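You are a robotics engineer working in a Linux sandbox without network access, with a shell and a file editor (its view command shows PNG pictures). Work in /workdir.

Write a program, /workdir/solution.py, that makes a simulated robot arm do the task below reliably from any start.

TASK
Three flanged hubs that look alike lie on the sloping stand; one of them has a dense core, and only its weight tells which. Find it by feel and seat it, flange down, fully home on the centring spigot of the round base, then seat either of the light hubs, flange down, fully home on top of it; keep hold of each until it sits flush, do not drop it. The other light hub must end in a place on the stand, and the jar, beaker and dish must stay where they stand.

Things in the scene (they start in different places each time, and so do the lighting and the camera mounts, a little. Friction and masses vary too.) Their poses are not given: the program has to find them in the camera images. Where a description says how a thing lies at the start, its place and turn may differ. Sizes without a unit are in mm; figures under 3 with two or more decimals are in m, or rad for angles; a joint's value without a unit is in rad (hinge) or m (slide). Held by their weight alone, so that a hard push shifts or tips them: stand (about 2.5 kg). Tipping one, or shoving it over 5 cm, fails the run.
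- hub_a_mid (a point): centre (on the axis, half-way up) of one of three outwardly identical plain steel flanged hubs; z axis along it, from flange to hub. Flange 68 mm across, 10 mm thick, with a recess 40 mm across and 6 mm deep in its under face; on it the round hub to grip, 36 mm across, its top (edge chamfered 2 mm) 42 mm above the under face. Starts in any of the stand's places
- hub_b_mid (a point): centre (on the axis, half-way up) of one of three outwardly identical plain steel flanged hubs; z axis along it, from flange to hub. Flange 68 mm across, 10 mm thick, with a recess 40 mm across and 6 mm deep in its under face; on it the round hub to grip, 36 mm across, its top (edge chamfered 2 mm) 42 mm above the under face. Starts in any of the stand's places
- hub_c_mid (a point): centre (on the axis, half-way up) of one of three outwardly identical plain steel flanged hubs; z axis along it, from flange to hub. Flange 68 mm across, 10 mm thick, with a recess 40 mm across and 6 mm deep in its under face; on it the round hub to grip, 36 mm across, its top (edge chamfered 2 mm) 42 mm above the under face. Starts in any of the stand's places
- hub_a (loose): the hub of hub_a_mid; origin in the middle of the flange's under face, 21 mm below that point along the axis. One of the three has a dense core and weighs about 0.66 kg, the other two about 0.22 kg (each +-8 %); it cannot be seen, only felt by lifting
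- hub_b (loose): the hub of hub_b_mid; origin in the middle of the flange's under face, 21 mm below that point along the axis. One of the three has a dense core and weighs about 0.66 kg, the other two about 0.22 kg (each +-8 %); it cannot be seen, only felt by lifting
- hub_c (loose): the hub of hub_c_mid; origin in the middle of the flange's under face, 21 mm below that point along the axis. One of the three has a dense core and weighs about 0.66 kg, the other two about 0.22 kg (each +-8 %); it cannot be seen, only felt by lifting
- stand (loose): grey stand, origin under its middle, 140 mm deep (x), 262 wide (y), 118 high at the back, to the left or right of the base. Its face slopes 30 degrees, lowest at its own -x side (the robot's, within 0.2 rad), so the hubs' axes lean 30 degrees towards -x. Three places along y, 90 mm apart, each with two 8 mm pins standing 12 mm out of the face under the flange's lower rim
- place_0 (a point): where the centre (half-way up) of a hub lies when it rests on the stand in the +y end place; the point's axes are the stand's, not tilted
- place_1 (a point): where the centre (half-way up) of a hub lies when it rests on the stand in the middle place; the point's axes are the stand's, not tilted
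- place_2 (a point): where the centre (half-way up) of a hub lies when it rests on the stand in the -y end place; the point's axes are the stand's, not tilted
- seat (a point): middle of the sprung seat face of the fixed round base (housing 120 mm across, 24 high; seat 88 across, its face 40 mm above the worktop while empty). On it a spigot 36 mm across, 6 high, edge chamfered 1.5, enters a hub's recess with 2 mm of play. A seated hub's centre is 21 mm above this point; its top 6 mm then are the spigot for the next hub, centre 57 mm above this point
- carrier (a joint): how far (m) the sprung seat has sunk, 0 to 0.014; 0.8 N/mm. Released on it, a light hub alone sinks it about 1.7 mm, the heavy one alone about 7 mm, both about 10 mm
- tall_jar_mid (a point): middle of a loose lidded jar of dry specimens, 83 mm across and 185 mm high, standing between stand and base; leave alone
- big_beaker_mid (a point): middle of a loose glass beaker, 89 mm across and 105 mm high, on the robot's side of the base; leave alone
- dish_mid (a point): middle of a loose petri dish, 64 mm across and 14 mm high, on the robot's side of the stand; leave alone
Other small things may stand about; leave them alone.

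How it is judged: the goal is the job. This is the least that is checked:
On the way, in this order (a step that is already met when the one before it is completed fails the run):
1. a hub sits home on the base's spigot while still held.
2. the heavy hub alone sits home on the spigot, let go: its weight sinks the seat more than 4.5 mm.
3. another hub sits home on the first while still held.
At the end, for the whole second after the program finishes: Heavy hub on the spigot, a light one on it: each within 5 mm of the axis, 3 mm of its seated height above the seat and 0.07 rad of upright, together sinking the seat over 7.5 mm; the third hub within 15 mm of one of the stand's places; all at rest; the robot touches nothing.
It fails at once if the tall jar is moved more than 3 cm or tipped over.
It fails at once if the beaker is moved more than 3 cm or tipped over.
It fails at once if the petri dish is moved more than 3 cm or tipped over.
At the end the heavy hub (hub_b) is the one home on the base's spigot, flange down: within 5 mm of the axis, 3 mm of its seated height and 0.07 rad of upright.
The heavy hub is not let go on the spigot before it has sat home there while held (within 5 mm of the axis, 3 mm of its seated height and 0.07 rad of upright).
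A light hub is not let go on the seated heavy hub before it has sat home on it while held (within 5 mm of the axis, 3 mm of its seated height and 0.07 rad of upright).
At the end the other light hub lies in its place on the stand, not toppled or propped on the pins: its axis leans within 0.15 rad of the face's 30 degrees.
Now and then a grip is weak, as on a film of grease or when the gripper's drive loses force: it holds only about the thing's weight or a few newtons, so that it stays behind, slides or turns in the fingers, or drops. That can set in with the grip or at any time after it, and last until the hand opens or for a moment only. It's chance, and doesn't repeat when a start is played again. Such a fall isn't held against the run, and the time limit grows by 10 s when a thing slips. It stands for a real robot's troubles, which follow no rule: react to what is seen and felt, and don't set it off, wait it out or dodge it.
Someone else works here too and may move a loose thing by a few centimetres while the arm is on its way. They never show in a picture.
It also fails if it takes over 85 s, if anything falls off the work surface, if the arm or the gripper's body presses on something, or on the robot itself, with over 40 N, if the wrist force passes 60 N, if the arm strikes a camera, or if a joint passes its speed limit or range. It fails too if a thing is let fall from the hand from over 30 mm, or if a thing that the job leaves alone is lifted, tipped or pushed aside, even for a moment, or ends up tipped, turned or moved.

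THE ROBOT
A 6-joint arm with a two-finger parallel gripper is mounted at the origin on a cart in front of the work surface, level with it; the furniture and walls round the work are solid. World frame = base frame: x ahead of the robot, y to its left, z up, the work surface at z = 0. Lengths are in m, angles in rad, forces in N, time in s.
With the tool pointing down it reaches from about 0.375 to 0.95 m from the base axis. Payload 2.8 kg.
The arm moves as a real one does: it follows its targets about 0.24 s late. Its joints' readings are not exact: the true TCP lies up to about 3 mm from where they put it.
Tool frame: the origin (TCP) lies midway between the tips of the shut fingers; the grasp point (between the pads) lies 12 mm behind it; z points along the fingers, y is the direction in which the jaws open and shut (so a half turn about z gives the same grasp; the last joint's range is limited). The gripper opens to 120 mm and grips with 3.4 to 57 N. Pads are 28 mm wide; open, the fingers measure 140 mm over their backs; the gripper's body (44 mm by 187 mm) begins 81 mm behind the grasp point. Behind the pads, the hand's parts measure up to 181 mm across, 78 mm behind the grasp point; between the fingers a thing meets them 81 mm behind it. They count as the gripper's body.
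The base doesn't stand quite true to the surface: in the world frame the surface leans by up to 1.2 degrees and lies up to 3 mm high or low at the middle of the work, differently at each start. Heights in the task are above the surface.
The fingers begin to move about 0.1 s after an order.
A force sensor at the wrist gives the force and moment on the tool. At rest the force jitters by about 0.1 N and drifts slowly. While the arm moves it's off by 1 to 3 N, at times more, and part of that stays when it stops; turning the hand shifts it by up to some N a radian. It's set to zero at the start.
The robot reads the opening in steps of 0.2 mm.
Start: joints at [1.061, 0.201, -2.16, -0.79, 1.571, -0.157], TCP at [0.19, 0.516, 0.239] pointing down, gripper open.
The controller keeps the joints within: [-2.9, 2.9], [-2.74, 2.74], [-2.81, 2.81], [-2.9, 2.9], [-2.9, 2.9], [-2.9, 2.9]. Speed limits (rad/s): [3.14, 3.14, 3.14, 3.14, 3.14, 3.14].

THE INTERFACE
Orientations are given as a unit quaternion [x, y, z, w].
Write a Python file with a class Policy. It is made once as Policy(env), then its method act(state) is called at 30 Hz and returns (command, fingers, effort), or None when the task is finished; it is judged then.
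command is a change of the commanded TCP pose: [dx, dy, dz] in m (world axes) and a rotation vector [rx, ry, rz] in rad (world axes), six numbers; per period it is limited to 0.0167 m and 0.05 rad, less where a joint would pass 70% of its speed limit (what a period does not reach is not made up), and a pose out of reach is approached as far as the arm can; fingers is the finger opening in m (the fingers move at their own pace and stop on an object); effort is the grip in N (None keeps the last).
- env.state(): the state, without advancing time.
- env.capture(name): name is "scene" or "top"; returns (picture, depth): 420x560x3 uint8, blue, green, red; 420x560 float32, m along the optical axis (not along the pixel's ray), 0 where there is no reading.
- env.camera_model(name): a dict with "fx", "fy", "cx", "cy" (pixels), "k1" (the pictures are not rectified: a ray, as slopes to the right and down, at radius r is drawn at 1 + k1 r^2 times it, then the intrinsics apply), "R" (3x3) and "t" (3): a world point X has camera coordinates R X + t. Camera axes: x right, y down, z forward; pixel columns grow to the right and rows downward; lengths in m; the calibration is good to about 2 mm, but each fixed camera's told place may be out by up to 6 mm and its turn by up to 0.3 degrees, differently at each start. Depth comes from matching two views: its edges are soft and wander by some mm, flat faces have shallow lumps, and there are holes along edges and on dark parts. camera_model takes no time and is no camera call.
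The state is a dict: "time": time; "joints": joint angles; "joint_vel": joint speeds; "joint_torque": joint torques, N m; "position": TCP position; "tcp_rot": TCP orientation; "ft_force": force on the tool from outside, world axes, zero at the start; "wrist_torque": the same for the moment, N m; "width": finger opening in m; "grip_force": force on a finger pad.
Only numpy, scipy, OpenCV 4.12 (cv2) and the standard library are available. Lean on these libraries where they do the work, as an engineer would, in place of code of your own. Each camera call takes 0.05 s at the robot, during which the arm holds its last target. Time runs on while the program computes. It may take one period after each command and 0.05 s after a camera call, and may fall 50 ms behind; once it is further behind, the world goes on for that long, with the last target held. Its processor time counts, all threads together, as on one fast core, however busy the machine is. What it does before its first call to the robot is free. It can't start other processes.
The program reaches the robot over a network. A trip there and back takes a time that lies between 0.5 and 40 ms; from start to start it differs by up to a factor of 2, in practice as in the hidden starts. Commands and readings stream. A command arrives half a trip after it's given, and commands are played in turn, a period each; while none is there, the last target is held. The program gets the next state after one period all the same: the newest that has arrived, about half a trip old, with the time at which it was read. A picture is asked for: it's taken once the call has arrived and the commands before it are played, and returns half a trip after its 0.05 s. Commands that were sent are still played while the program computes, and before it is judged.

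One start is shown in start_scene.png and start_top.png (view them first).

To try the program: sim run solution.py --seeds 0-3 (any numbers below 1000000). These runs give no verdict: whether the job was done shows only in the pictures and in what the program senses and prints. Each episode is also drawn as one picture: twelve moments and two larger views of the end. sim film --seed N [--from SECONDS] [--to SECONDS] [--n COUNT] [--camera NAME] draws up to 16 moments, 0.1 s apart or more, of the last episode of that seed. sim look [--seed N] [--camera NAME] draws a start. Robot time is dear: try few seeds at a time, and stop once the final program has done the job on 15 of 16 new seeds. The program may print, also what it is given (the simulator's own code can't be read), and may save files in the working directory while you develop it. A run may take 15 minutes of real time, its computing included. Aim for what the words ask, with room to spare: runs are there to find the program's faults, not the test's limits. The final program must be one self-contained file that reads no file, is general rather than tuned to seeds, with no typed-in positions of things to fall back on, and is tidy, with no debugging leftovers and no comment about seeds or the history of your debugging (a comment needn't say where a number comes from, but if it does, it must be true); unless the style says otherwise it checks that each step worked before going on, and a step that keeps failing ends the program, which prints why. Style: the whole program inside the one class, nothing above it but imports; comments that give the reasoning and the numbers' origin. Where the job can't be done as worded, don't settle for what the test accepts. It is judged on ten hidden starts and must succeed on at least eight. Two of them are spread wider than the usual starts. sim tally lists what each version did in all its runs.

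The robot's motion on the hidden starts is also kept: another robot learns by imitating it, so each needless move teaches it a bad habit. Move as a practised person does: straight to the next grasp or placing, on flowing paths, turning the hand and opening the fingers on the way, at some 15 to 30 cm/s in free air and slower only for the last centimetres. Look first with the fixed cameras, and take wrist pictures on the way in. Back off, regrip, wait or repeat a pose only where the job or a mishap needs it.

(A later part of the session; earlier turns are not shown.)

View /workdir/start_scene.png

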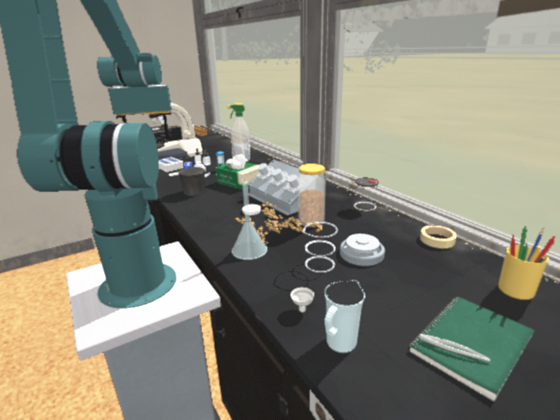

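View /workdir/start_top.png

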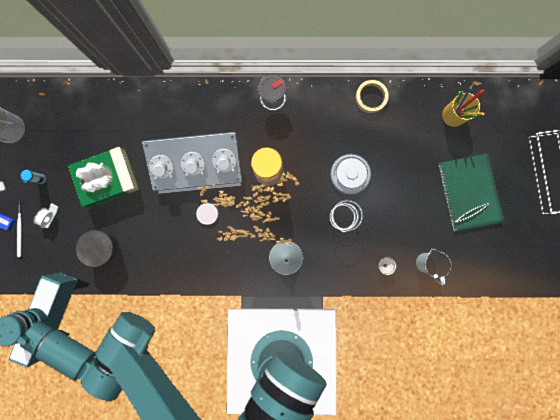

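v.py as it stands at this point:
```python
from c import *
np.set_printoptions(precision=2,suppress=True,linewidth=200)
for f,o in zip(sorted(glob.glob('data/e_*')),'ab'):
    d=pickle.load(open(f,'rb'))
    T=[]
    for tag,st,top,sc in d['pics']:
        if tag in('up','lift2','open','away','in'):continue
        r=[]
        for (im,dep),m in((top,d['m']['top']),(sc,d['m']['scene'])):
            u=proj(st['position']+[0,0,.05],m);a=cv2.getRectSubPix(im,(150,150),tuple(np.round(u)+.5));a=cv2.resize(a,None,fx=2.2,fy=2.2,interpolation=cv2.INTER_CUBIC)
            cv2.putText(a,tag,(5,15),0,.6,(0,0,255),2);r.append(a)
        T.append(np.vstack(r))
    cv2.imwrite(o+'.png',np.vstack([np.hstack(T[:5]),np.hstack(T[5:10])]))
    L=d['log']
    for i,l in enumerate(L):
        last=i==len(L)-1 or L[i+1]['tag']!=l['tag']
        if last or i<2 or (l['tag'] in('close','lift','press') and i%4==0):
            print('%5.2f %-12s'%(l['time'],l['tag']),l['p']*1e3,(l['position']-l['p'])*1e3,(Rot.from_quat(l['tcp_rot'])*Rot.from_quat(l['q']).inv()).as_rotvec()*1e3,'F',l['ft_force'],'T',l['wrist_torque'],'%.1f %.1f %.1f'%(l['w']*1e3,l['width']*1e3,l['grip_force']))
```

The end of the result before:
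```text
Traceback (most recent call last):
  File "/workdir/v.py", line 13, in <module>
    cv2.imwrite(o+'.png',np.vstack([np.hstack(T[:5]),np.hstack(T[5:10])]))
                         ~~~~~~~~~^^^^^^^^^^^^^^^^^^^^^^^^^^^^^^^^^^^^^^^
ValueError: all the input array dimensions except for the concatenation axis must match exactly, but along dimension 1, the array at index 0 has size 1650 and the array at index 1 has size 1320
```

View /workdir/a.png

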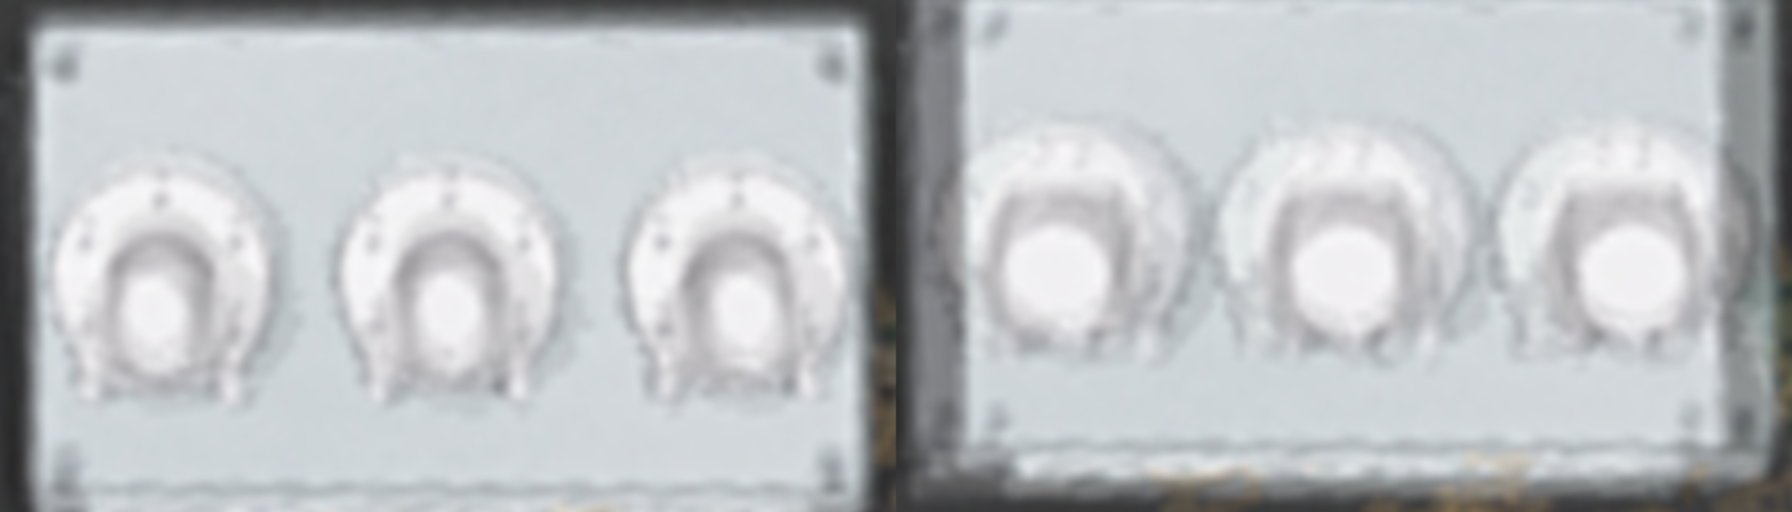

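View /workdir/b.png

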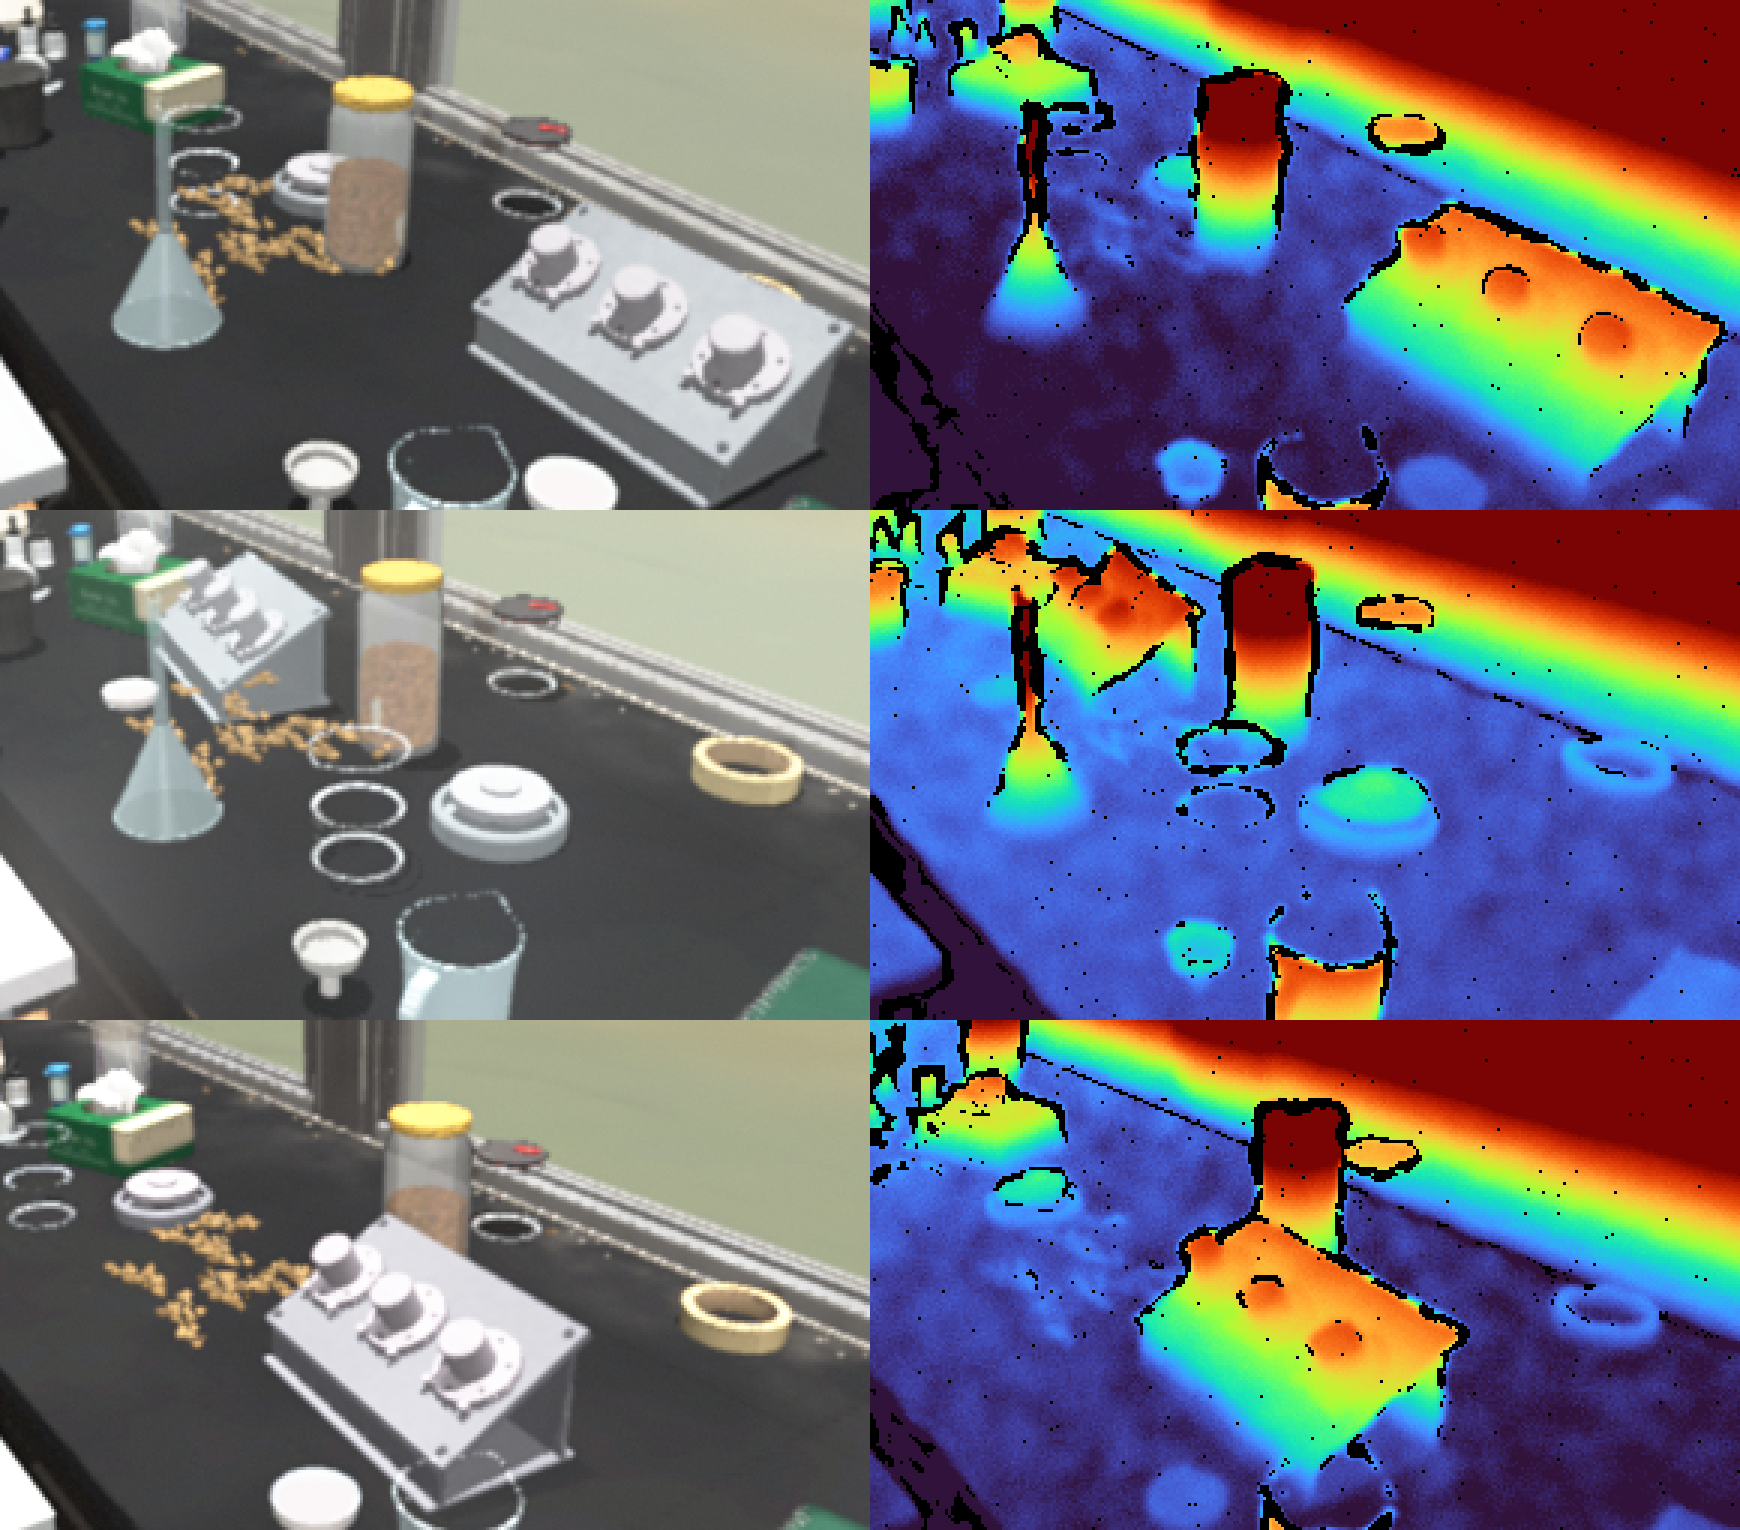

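```bash
cd /workdir; sed -i "s/('up','lift2','open','away','in')/('up','lift2','open','away')/" v.py; python3 v.py
```

View /workdir/a.png

View /workdir/b.png

```text
 0.00 up           [190.01 515.99 239.01] [-0.69 -0.9  -1.57] [-4.27  2.51  0.03] F [0. 0. 0.] T [0. 0. 0.] 120.0 120.1 0.0
 0.23 up           [190.09 515.92 239.07] [-0.72 -0.76 -1.53] [-4.08  2.4   0.02] F [-0.01 -0.11 -0.13] T [ 0.01 -0.    0.  ] 120.0 120.1 0.0
 2.26 up           [300. 420. 320.] [-0.23  0.21 -0.72] [-0.22  0.34  0.17] F [0.08 0.21 0.06] T [-0. -0.  0.] 120.0 120.1 0.0
 6.03 hover        [ 533.92 -231.5   249.87] [ 0.03  0.27 -0.31] [-0.51 -0.29  0.02] F [-0.68  1.46  1.22] T [-0.05  0.39  0.02] 70.0 70.0 0.0
 7.99 pre          [ 595.83 -219.65  136.18] [-0.    0.02 -0.16] [ 0.11 -0.34 -0.05] F [-0.41  1.46  1.68] T [-0.05  0.39  0.01] 70.0 70.0 0.0
 9.95 in           [ 621.55 -214.73   88.95] [ 0.01  0.08 -0.32] [-0.06 -0.15 -0.16] F [-0.7   1.49  1.42] T [-0.06  0.39  0.01] 70.0 70.0 0.0
10.18 close        [ 621.55 -214.73   88.95] [ 0.02  0.12 -0.44] [ 0.01 -0.05 -0.12] F [-0.61  1.52  1.54] T [-0.06  0.38  0.01] 68.5 70.0 0.0
10.31 close        [ 621.55 -214.73   88.95] [ 0.02  0.13 -0.47] [ 0.03 -0.01 -0.11] F [-0.64  1.5   1.41] T [-0.05  0.39  0.01] 62.5 70.0 0.0
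10.44 close        [ 621.55 -214.73   88.95] [ 0.02  0.13 -0.48] [ 0.04 -0.01 -0.1 ] F [-0.44  1.44  1.6 ] T [-0.06  0.38  0.02] 56.5 65.3 0.0
10.57 close        [ 621.55 -214.73   88.95] [ 0.02  0.13 -0.48] [ 0.04 -0.   -0.1 ] F [-0.64  1.41  1.5 ] T [-0.06  0.39  0.02] 50.5 59.5 0.0
10.71 close        [ 621.55 -214.73   88.95] [ 0.02  0.13 -0.49] [ 0.04  0.01 -0.1 ] F [-0.46  1.5   1.42] T [-0.05  0.39  0.02] 44.5 53.6 0.0
10.84 close        [ 621.55 -214.73   88.95] [ 0.02  0.13 -0.49] [ 0.04  0.   -0.11] F [-0.58  1.36  1.43] T [-0.06  0.39  0.02] 38.5 47.4 0.0
10.97 close        [ 621.55 -214.73   88.95] [ 0.12  0.19 -0.4 ] [ 0.25 -0.41  0.06] F [0.12 1.72 2.2 ] T [-0.01  0.3   0.03] 32.5 41.4 0.1
11.11 close        [ 621.55 -214.73   88.95] [1.73 0.45 1.21] [ 0.51 -5.66  2.02] F [5.96 2.29 1.7 ] T [ 0.1  -0.84  0.02] 26.5 35.6 17.5
11.24 close        [ 621.55 -214.73   88.95] [1.77 0.46 1.19] [ 0.43 -5.65  2.05] F [5.38 2.56 1.64] T [ 0.12 -0.74  0.04] 0.0 35.2 39.9
11.38 close        [ 621.55 -214.73   88.95] [1.76 0.45 1.19] [ 0.48 -5.67  2.05] F [5.68 2.46 1.85] T [ 0.13 -0.74  0.04] 0.0 35.2 39.9
11.51 close        [ 621.55 -214.73   88.95] [1.76 0.45 1.19] [ 0.51 -5.67  2.04] F [5.51 2.4  1.74] T [ 0.14 -0.75  0.05] 0.0 35.2 39.9
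11.64 close        [ 621.55 -214.73   88.95] [1.76 0.45 1.19] [ 0.5  -5.68  2.05] F [5.57 2.43 1.77] T [ 0.14 -0.75  0.05] 0.0 35.2 39.9
11.78 close        [ 621.55 -214.73   88.95] [1.76 0.46 1.19] [ 0.5  -5.68  2.05] F [5.54 2.54 1.78] T [ 0.13 -0.75  0.05] 0.0 35.2 39.9
11.91 close        [ 621.55 -214.73   88.95] [1.76 0.45 1.19] [ 0.5  -5.68  2.05] F [5.48 2.49 1.8 ] T [ 0.14 -0.75  0.05] 0.0 35.2 39.9
12.04 close        [ 621.55 -214.73   88.95] [1.76 0.45 1.18] [ 0.51 -5.66  2.04] F [5.65 2.36 1.82] T [ 0.14 -0.75  0.04] 0.0 35.2 39.9
12.18 close        [ 621.55 -214.73   88.95] [1.76 0.45 1.19] [ 0.5  -5.67  2.05] F [5.32 2.38 1.74] T [ 0.14 -0.75  0.05] 0.0 35.2 39.9
12.21 close        [ 621.55 -214.73   88.95] [1.76 0.46 1.18] [ 0.51 -5.66  2.05] F [5.37 2.56 1.78] T [ 0.14 -0.75  0.05] 0.0 35.2 39.9
12.31 lift         [ 621.33 -214.77   89.36] [1.98 0.5  0.78] [ 0.5  -5.66  2.05] F [5.46 2.53 1.73] T [ 0.14 -0.75  0.05] 0.0 35.2 39.9
12.44 lift         [ 619.55 -215.11   92.62] [ 3.76  0.84 -2.48] [ 0.5  -5.67  2.05] F [5.58 2.39 1.85] T [ 0.13 -0.75  0.05] 0.0 35.2 39.9
12.57 lift         [ 616.36 -215.72   98.48] [ 6.95  1.44 -8.34] [ 0.5  -5.67  2.05] F [5.45 2.46 1.87] T [ 0.14 -0.75  0.04] 0.0 35.2 39.9
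12.71 lift         [ 613.4  -216.29  103.91] [  9.51   2.14 -13.36] [ 0.32 -4.09  1.86] F [10.63  1.02 -7.29] T [-0.18 -1.   -0.15] 0.0 35.2 40.0
12.84 lift         [ 612.09 -216.54  106.31] [  8.18   2.38 -11.46] [-4.01 -1.73  1.48] F [ 5.81 -0.51 -5.91] T [-0.62 -0.07 -0.32] 0.0 35.2 40.0
12.97 lift         [ 612.02 -216.55  106.44] [ 5.43  2.42 -7.42] [-4.3  -0.01  1.67] F [ 3.64 -0.1  -5.29] T [-0.46  0.29 -0.22] 0.0 35.2 40.0
13.11 lift         [ 612.02 -216.55  106.44] [ 1.36  2.4  -6.25] [-1.51  6.43  0.95] F [-1.13  2.1  -6.12] T [-0.15  1.24  0.02] 0.0 35.2 39.9
13.24 lift         [ 612.02 -216.55  106.44] [ 0.9   1.06 -2.56] [-1.46  1.82  0.36] F [-0.12  1.52 -5.08] T [-0.14  1.07  0.01] 0.0 35.2 39.9
13.38 lift         [ 612.02 -216.55  106.44] [ 0.28  0.4  -1.47] [-0.73  1.25 -0.33] F [-0.53  1.81 -5.47] T [-0.13  1.11  0.02] 0.0 35.2 39.9
13.51 lift         [ 612.02 -216.55  106.44] [ 0.1   0.1  -0.88] [-0.5   0.59 -0.5 ] F [-0.62  1.56 -5.34] T [-0.13  1.11  0.01] 0.0 35.2 39.9
13.64 lift         [ 612.02 -216.55  106.44] [ 0.03  0.04 -0.66] [-0.27  0.32 -0.44] F [-0.49  1.51 -5.67] T [-0.13  1.11  0.02] 0.0 35.2 39.9
13.71 lift         [ 612.02 -216.55  106.44] [ 0.02  0.05 -0.6 ] [-0.19  0.22 -0.38] F [-0.54  1.46 -5.64] T [-0.14  1.11  0.  ] 0.0 35.2 39.9
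15.28 lift2        [ 581.54 -222.39  162.42] [ 0.06  0.24 -0.89] [ 0.31  0.41 -0.01] F [-0.72  1.54 -5.73] T [-0.14  1.11  0.02] 0.0 35.2 39.9
17.23 lift3        [ 569.17 -213.27  260.  ] [-0.89  0.41 -1.71] [ 2.57  0.55 -0.4 ] F [ 1.5   1.81 -7.13] T [ 0.05 -0.03 -0.02] 0.0 35.2 39.9
20.19 over         [636.48 292.34 260.  ] [ 0.03 -0.31 -0.49] [-0.28 -0.04 -0.5 ] F [ 1.28  1.88 -7.05] T [ 0.06 -0.02 -0.02] 0.0 35.2 39.9
22.16 low          [636.48 292.34 135.49] [0.23 0.2  0.01] [ 0.15 -0.59 -0.1 ] F [ 1.56  1.9  -6.96] T [ 0.06 -0.02 -0.03] 0.0 35.2 39.9
23.93 low2         [636.48 292.34  75.49] [ 0.19  0.2  -0.13] [ 0.12 -0.5  -0.09] F [ 1.45  1.78 -6.89] T [ 0.06 -0.01 -0.02] 0.0 35.2 39.9
24.22 press        [636.48 292.34  75.41] [ 0.13  0.18 -0.28] [ 0.05 -0.27 -0.09] F [ 1.4   2.02 -6.86] T [ 0.06 -0.02 -0.02] 0.0 35.2 39.9
24.35 press        [636.48 292.34  74.92] [0.12 0.18 0.17] [ 0.04 -0.22 -0.09] F [ 1.41  1.7  -6.6 ] T [ 0.06 -0.02 -0.03] 0.0 35.2 39.9
24.48 press        [636.48 292.34  73.75] [0.07 0.17 1.15] [-0.04  0.01 -0.09] F [ 1.7  1.9 -6.9] T [ 0.06 -0.02 -0.02] 0.0 35.2 39.9
24.62 press        [636.48 292.34  71.84] [0.16 0.21 2.6 ] [ 0.12 -0.42 -0.08] F [ 1.55  1.95 -7.02] T [ 0.07 -0.03 -0.02] 0.0 35.2 39.9
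24.75 press        [636.48 292.34  69.2 ] [0.1  0.18 4.1 ] [ 0.05 -0.3  -0.08] F [ 1.8   2.12 -7.44] T [ 0.05 -0.01 -0.03] 0.0 35.2 39.9
24.88 press        [636.48 292.34  65.97] [0.02 0.15 5.44] [-0.   -0.1  -0.08] F [ 1.56  1.72 -6.82] T [ 0.07 -0.02 -0.02] 0.0 35.2 39.9
25.02 press        [636.48 292.34  62.36] [-0.15  0.1   6.41] [-0.13  0.28 -0.08] F [ 1.65  1.46 -6.86] T [ 0.06 -0.02 -0.02] 0.0 35.2 39.9
25.15 press        [636.48 292.34  58.62] [-0.34  0.04  6.94] [-0.23  0.65 -0.08] F [ 1.84  2.02 -6.7 ] T [ 0.07 -0.02 -0.02] 0.0 35.2 39.9
25.28 press        [636.48 292.34  55.02] [-0.62 -0.05  6.87] [-0.4   1.19 -0.09] F [ 1.7   1.82 -6.74] T [ 0.07 -0.02 -0.02] 0.0 35.2 39.9
25.42 press        [636.48 292.34  51.79] [-0.94 -0.15  6.25] [-0.6   1.79 -0.09] F [ 1.18  2.02 -6.6 ] T [ 0.06 -0.02 -0.02] 0.0 35.2 39.9
25.55 press        [636.48 292.34  49.15] [-0.95 -0.15  5.58] [-0.5   1.28 -0.11] F [ 0.76  1.29 -5.25] T [-0.01  0.14 -0.04] 0.0 35.2 39.9
25.68 press        [636.48 292.34  47.23] [-0.39 -0.05  5.02] [ 0.06 -0.84 -0.09] F [ 2.61  1.91 -3.48] T [ 0.11 -0.29 -0.01] 0.0 35.2 40.0
25.82 press        [636.48 292.34  46.07] [-0.26  0.02  3.61] [ 0.25 -0.91 -0.12] F [ 2.33  2.19 -2.17] T [ 0.08 -0.37 -0.01] 0.0 35.2 40.0
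25.95 press        [636.48 292.34  45.57] [0.31 0.15 2.16] [ 0.45 -1.09  0.09] F [ 5.38  2.77 -3.2 ] T [ 0.17 -0.53  0.04] 0.0 35.2 39.9
26.08 press        [636.48 292.34  45.49] [0.31 0.16 0.94] [ 0.29 -0.97  0.13] F [ 5.27  2.37 -2.58] T [ 0.12 -0.47  0.05] 0.0 35.2 39.9
26.22 press        [636.48 292.34  45.49] [0.3  0.16 0.27] [ 0.27 -0.88  0.13] F [ 4.78  2.33 -2.18] T [ 0.11 -0.41  0.04] 0.0 35.2 39.9
26.35 press        [636.48 292.34  45.49] [ 0.3   0.16 -0.02] [ 0.29 -0.79  0.11] F [ 4.8   2.23 -1.91] T [ 0.11 -0.41  0.04] 0.0 35.2 39.9
26.48 press        [636.48 292.34  45.49] [ 0.3   0.16 -0.14] [ 0.29 -0.75 -0.33] F [ 4.91  2.42 -1.76] T [ 0.12 -0.44  0.06] 0.0 35.2 39.9
26.62 press        [636.48 292.34  45.49] [ 0.3   0.16 -0.21] [ 0.3  -0.7  -0.33] F [ 5.05  2.48 -1.9 ] T [ 0.15 -0.47  0.06] 0.0 35.2 39.9
26.68 press        [636.48 292.34  45.49] [ 0.3   0.16 -0.23] [ 0.29 -0.69 -0.33] F [ 5.04  2.55 -1.62] T [ 0.15 -0.48  0.06] 0.0 35.2 39.9
27.84 slide[1, 0]  [640.48 292.34  45.49] [-0.77  1.44 -0.61] [0.73 0.16 0.78] F [-1.75  1.16 -1.29] T [-0.15  0.89 -0.03] 0.0 35.2 39.9
28.84 slide[-1, 0] [632.48 292.34  45.49] [4.19 0.13 0.31] [ 2.21 -5.83  1.42] F [11.46  4.89 -2.12] T [ 0.65 -1.93  0.03] 0.0 35.2 39.9
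29.84 slide[0, 0]  [636.48 292.34  45.49] [0.25 0.17 0.28] [ 1.97 -5.47  1.31] F [ 7.    3.28 -2.12] T [ 0.34 -1.03  0.01] 0.0 35.2 39.9
30.84 slide[0, 1]  [636.48 296.34  45.49] [ 0.67 -2.51 -0.38] [-4.8  -1.03 -1.93] F [ 2.35 -3.04 -1.55] T [-0.99 -0.04  0.06] 0.0 35.2 39.9
31.84 slide[0, -1] [636.48 288.34  45.49] [ 0.31  4.79 -0.85] [4.96 0.43 2.52] F [ 7.02  5.48 -1.31] T [ 0.78 -1.13 -0.01] 0.0 35.2 39.9
32.84 slide[0, 0]  [636.48 292.34  45.49] [ 0.32  0.75 -0.79] [5.03 0.39 1.39] F [ 6.61  5.54 -1.16] T [ 0.78 -1.08  0.01] 0.0 35.2 39.9
33.74 open         [636.48 292.34  45.49] [-0.36 -0.31 -1.5 ] [ 0.25  1.46 -0.69] F [1.46 2.03 0.13] T [ 0.   -0.04 -0.02] 70.0 70.0 0.0
36.01 away         [636.48 292.34 245.49] [-0.18 -0.   -1.02] [-0.64  0.58 -0.06] F [ 1.18  1.8  -0.09] T [ 0.01 -0.02 -0.02] 70.0 70.0 0.0
 0.00 up           [190.01 515.99 239.01] [-2.44 -4.22 -7.25] [-14.44   8.13  -0.13] F [0. 0. 0.] T [-0.  0.  0.] 120.0 120.1 0.0
 0.20 up           [190.09 515.92 239.07] [-2.53 -4.19 -7.36] [-14.55   8.19  -0.13] F [-0.2  -0.04 -0.17] T [-0.    0.01 -0.  ] 120.0 120.1 0.0
 2.23 up           [300. 420. 320.] [-0.21  0.23 -0.69] [-0.2   0.27  0.17] F [0.07 0.28 0.4 ] T [ 0.01 -0.   -0.  ] 120.0 120.1 0.0
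 6.02 hover        [535.41 227.95 265.04] [-0.13  0.14 -0.5 ] [-0.08  0.1  -0.05] F [-0.45  0.48  1.35] T [0.05 0.39 0.  ] 70.0 70.0 0.0
 8.00 pre          [600.06 219.05 152.61] [-0.11  0.15 -0.17] [-0.11 -0.25 -0.09] F [-0.25  0.36  1.31] T [0.05 0.4  0.01] 70.0 70.0 0.0
 9.98 in           [626.92 215.36 105.91] [ 0.01  0.18 -0.32] [ 0.1  -0.19 -0.04] F [-0.5   0.52  1.32] T [0.06 0.4  0.01] 70.0 70.0 0.0
10.23 close        [626.92 215.36 105.91] [ 0.03  0.14 -0.44] [ 0.07 -0.08 -0.09] F [-0.48  0.4   1.23] T [0.06 0.39 0.01] 68.5 70.0 0.0
10.37 close        [626.92 215.36 105.91] [ 0.02  0.14 -0.47] [ 0.06 -0.04 -0.08] F [-0.4   0.5   1.32] T [0.06 0.39 0.01] 62.5 70.0 0.0
10.50 close        [626.92 215.36 105.91] [ 0.02  0.13 -0.48] [ 0.05 -0.03 -0.1 ] F [-0.37  0.48  1.28] T [0.06 0.4  0.  ] 56.5 65.7 0.0
10.63 close        [626.92 215.36 105.91] [ 0.02  0.13 -0.49] [ 0.05 -0.02 -0.1 ] F [-0.55  0.45  1.02] T [0.06 0.39 0.01] 50.5 59.7 0.0
10.77 close        [626.92 215.36 105.91] [ 0.02  0.13 -0.49] [ 0.06 -0.02 -0.1 ] F [-0.37  0.3   1.25] T [0.05 0.39 0.  ] 44.5 53.8 0.0
10.90 close        [626.92 215.36 105.91] [-0.81  0.72 -1.34] [1.09 2.4  1.32] F [-4.36  1.02  1.12] T [0.15 1.13 0.  ] 38.5 47.8 1.6
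11.03 close        [626.92 215.36 105.91] [-0.74  0.6  -1.29] [0.9  2.29 1.12] F [-4.56  0.44  0.89] T [ 0.07  1.17 -0.05] 32.5 41.8 1.7
11.17 close        [626.92 215.36 105.91] [-0.42  0.39 -1.04] [0.83 1.58 0.62] F [-2.4   1.04  0.62] T [0.1  0.72 0.01] 26.5 35.8 6.4
11.30 close        [626.92 215.36 105.91] [-0.33  0.41 -0.97] [0.65 1.38 0.59] F [-1.21  0.48 -0.01] T [ 0.05  0.73 -0.02] 0.0 35.2 40.0
11.43 close        [626.92 215.36 105.91] [-0.33  0.42 -0.97] [0.93 1.43 0.65] F [-1.39  0.9   0.2 ] T [0.11 0.74 0.01] 0.0 35.2 40.0
11.57 close        [626.92 215.36 105.91] [-0.17  0.47 -0.89] [0.91 1.15 0.61] F [-2.41  0.21  0.18] T [ 0.06  0.92 -0.04] 0.0 35.2 40.0
11.70 close        [626.92 215.36 105.91] [-0.04  0.5  -0.81] [1.   0.93 0.63] F [-2.02  0.45  0.04] T [ 0.07  0.89 -0.02] 0.0 35.2 40.0
11.83 close        [626.92 215.36 105.91] [-0.04  0.5  -0.81] [1.   0.92 0.62] F [-1.93  0.31  0.14] T [ 0.06  0.89 -0.03] 0.0 35.2 40.0
11.97 close        [626.92 215.36 105.91] [-0.05  0.5  -0.82] [0.98 0.93 0.63] F [-2.02  0.41  0.08] T [ 0.07  0.89 -0.03] 0.0 35.2 40.0
12.10 close        [626.92 215.36 105.91] [-0.05  0.5  -0.81] [1.   0.93 0.63] F [-1.84  0.39  0.08] T [ 0.07  0.89 -0.02] 0.0 35.2 40.0
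12.23 close        [626.92 215.36 105.91] [-0.05  0.5  -0.82] [0.98 0.94 0.63] F [-1.89  0.32  0.17] T [ 0.06  0.89 -0.03] 0.0 35.2 40.0
12.27 close        [626.92 215.36 105.91] [-0.05  0.5  -0.81] [0.99 0.93 0.64] F [-1.84  0.35  0.19] T [ 0.06  0.89 -0.03] 0.0 35.2 40.0
12.37 lift         [626.69 215.39 106.31] [ 0.18  0.47 -1.22] [0.99 0.93 0.63] F [-2.06  0.39 -0.02] T [ 0.07  0.89 -0.02] 0.0 35.2 40.0
12.50 lift         [624.83 215.65 109.54] [ 2.04  0.21 -4.45] [0.99 0.93 0.63] F [-2.    0.25 -0.07] T [ 0.06  0.89 -0.03] 0.0 35.2 40.0
12.63 lift         [621.5  216.11 115.33] [  5.37  -0.25 -10.23] [0.99 0.93 0.63] F [-1.9   0.23  0.02] T [ 0.07  0.89 -0.02] 0.0 35.2 40.0
12.77 lift         [618.41 216.53 120.7 ] [  8.26  -0.96 -13.97] [ 1.16 -0.24  0.25] F [ 0.28  0.48 -1.24] T [ 0.08  0.64 -0.  ] 0.0 35.2 40.0
12.90 lift         [617.05 216.72 123.08] [ 7.21 -1.73 -9.11] [ 2.84 -4.55 -0.45] F [-0.72  0.82 -0.73] T [0.09 0.62 0.  ] 0.0 35.2 40.0
13.03 lift         [616.97 216.73 123.21] [ 4.26 -2.26 -4.18] [ 1.64 -3.13 -2.57] F [-0.35  0.39 -0.96] T [ 0.09  0.64 -0.  ] 0.0 35.2 40.0
13.17 lift         [616.97 216.73 123.21] [ 1.99 -1.06 -1.46] [ 1.16 -2.13 -1.34] F [-0.13  0.45 -0.63] T [0.1  0.64 0.01] 0.0 35.2 40.0
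13.30 lift         [616.97 216.73 123.21] [ 0.81 -0.34 -0.79] [ 0.63 -0.95 -0.49] F [-0.5   0.79 -0.84] T [0.1  0.63 0.01] 0.0 35.2 40.0
13.43 lift         [616.97 216.73 123.21] [ 0.32 -0.02 -0.63] [ 0.33 -0.36 -0.14] F [-0.37  0.45 -1.06] T [0.1  0.64 0.01] 0.0 35.2 40.0
13.57 lift         [616.97 216.73 123.21] [ 0.13  0.1  -0.56] [ 0.18 -0.15 -0.03] F [-0.53  0.59 -0.99] T [0.1  0.63 0.02] 0.0 35.2 40.0
13.70 lift         [616.97 216.73 123.21] [ 0.06  0.14 -0.53] [ 0.12 -0.07 -0.02] F [-0.31  0.35 -1.08] T [0.1  0.63 0.01] 0.0 35.2 40.0
13.77 lift         [616.97 216.73 123.21] [ 0.05  0.14 -0.51] [ 0.1  -0.05 -0.04] F [-0.21  0.53 -1.19] T [0.1  0.63 0.01] 0.0 35.2 40.0
15.36 lift2        [585.14 221.11 178.56] [ 0.09  0.04 -0.89] [-0.07  0.41 -0.21] F [-0.39  0.69 -0.84] T [0.1  0.63 0.01] 0.0 35.2 40.0
17.34 lift3        [574.88 214.27 260.  ] [-1.19  0.29 -1.73] [-1.63  1.35  0.22] F [ 0.22  0.8  -1.66] T [-0.01 -0.01  0.  ] 0.0 35.2 40.0
20.32 over         [ 648.9  -240.75  260.  ] [ 0.04  0.57 -0.49] [ 0.29 -0.1   0.26] F [ 0.22  0.4  -1.65] T [-0.02 -0.    0.  ] 0.0 35.2 40.0
22.31 low          [ 648.9  -240.75  144.79] [ 0.24  0.13 -0.03] [ 0.01 -0.64 -0.07] F [ 0.33  0.52 -1.51] T [-0.   -0.01  0.  ] 0.0 35.2 40.0
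24.09 low2         [ 648.9  -240.75   84.79] [ 0.31  0.1  -0.06] [-0.05 -0.75 -0.06] F [ 0.16  0.58 -1.44] T [-0.01 -0.01 -0.  ] 0.0 35.2 40.0
24.42 press        [ 648.9  -240.75   84.71] [ 0.25  0.13 -0.22] [ 0.08 -0.52 -0.06] F [ 0.21  0.32 -1.41] T [-0.01 -0.01  0.  ] 0.0 35.2 40.0
24.55 press        [ 648.9  -240.75   84.22] [-0.13  0.31 -0.03] [ 0.41  0.17 -0.07] F [ 0.32  0.26 -1.3 ] T [-0.01  0.    0.01] 0.0 35.2 40.0
24.68 press        [ 648.9  -240.75   83.05] [-0.25  0.23  1.09] [-0.02  0.47 -0.09] F [ 0.35  0.41 -1.48] T [ 0.   -0.03  0.  ] 0.0 35.2 40.0
24.82 press        [ 648.9  -240.75   81.14] [-0.27  0.24  2.33] [-0.09  0.46 -0.05] F [ 0.12  0.65 -1.64] T [-0.01 -0.02 -0.  ] 0.0 35.2 40.0
24.95 press        [ 648.9  -240.75   78.5 ] [-0.34  0.31  3.73] [ 0.08  0.76 -0.02] F [ 0.48  0.87 -1.55] T [ 0.   -0.01  0.01] 0.0 35.2 40.0
25.08 press        [ 648.9  -240.75   75.27] [-0.37  0.32  5.21] [ 0.1   0.82 -0.03] F [ 0.2   0.3  -1.82] T [-0.01 -0.01  0.  ] 0.0 35.2 40.0
25.22 press        [ 648.9  -240.75   71.66] [-0.45  0.32  6.33] [ 0.13  0.95 -0.07] F [ 0.29  0.62 -1.68] T [-0.01 -0.    0.  ] 0.0 35.2 40.0
25.35 press        [ 648.9  -240.75   67.92] [-0.57  0.38  6.93] [ 0.26  1.22 -0.07] F [-0.35 -0.   -1.95] T [-0.01 -0.01 -0.  ] 0.0 35.2 40.0
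25.48 press        [ 648.9  -240.75   64.32] [-0.74  0.48  6.97] [ 0.45  1.54 -0.06] F [-0.3   0.22 -1.42] T [-0.01 -0.01  0.  ] 0.0 35.2 40.0
25.62 press        [ 648.9  -240.75   61.09] [-0.95  0.61  6.41] [ 0.68  1.95 -0.05] F [ 0.09  0.55 -1.64] T [-0.   -0.01 -0.  ] 0.0 35.2 40.0
25.75 press        [ 648.9  -240.75   58.45] [-1.21  0.74  5.32] [ 0.92  2.41 -0.05] F [ 0.46  0.19 -1.26] T [-0.   -0.01  0.  ] 0.0 35.2 40.0
25.88 press        [ 648.9  -240.75   56.53] [-1.33  0.39  4.18] [ 0.04  2.33 -0.3 ] F [ 0.69 -0.28 -1.23] T [-0.18 -0.01  0.  ] 0.0 35.2 40.0
26.02 press        [ 648.9  -240.75   55.37] [-1.06  0.14  2.7 ] [ 0.52  2.03 -0.67] F [ 0.05  0.29 -1.32] T [-0.04  0.02  0.01] 0.0 35.2 40.0
26.15 press        [ 648.9  -240.75   54.87] [-0.51 -0.17  1.77] [-0.22  0.78 -0.69] F [-1.31  0.96 -0.07] T [ 0.1   0.29 -0.01] 0.0 35.2 40.0
26.28 press        [ 648.9  -240.75   54.79] [-0.44 -0.2   0.59] [-0.26  0.7  -0.69] F [-2.36  1.38  0.84] T [ 0.19  0.46 -0.  ] 0.0 35.2 40.0
26.42 press        [ 648.9  -240.75   54.79] [-0.39 -0.23 -0.09] [-0.3   0.65 -0.7 ] F [-2.67  1.77  1.59] T [0.25 0.58 0.  ] 0.0 35.2 40.0
26.55 press        [ 648.9  -240.75   54.79] [-0.35 -0.26 -0.39] [-0.34  0.63 -0.72] F [-3.11  1.65  1.6 ] T [ 0.29  0.67 -0.01] 0.0 35.2 40.0
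26.68 press        [ 648.9  -240.75   54.79] [-0.32 -0.28 -0.5 ] [-0.38  0.6  -0.72] F [-3.4   1.7   1.97] T [ 0.31  0.71 -0.  ] 0.0 35.2 40.0
26.82 press        [ 648.9  -240.75   54.79] [-0.32 -0.28 -0.56] [-0.38  0.62 -0.73] F [-3.68  1.76  1.92] T [ 0.33  0.75 -0.01] 0.0 35.2 40.0
26.88 press        [ 648.9  -240.75   54.79] [-0.32 -0.29 -0.58] [-0.4   0.63 -0.72] F [-3.64  1.7   2.01] T [ 0.33  0.77 -0.01] 0.0 35.2 40.0
28.07 slide[1, 0]  [ 652.9  -240.75   54.79] [-3.37 -1.32 -2.58] [-0.76  3.93 -1.18] F [-14.34   5.77   3.72] T [ 1.16  3.12 -0.07] 0.0 35.2 40.0
29.07 slide[-1, 0] [ 644.9  -240.75   54.79] [ 2.83  0.33 -0.36] [-1.68 -3.74  2.02] F [ 2.32 -1.87  1.42] T [-0.43 -0.36  0.01] 0.0 35.2 40.0
30.07 slide[0, 0]  [ 648.9  -240.75   54.79] [-0.64 -0.94  1.11] [ 0.54 -1.65 -1.65] F [-0.62  0.89  0.19] T [0.1  0.24 0.  ] 0.0 35.2 40.0
31.07 slide[0, 1]  [ 648.9  -236.75   54.79] [-0.03 -4.06  0.05] [-8.25  3.11 -2.24] F [-3.24 -6.42  1.26] T [-1.43  0.68  0.02] 0.0 35.2 40.0
32.07 slide[0, -1] [ 648.9  -244.75   54.79] [ 0.04  3.79 -1.04] [-4.35  3.83  2.04] F [-4.07 -2.61  2.26] T [-0.64  0.91 -0.05] 0.0 35.2 40.0
33.07 slide[0, 0]  [ 648.9  -240.75   54.79] [ 0.08 -0.89 -1.25] [ 2.96  1.15 -1.35] F [-3.53  2.85  2.33] T [0.5  0.72 0.01] 0.0 35.2 40.0
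33.97 open         [ 648.9  -240.75   54.79] [-0.03  0.14 -0.98] [ 0.07  0.01 -0.38] F [ 0.37 -0.09  0.32] T [-0.  0.  0.] 70.0 70.0 0.0
36.25 away         [ 648.9  -240.75  254.79] [-0.25  0.28 -1.14] [ 0.47  0.76 -0.35] F [0.23 0.68 0.47] T [-0.01 -0.    0.  ] 70.0 70.0 0.0
```

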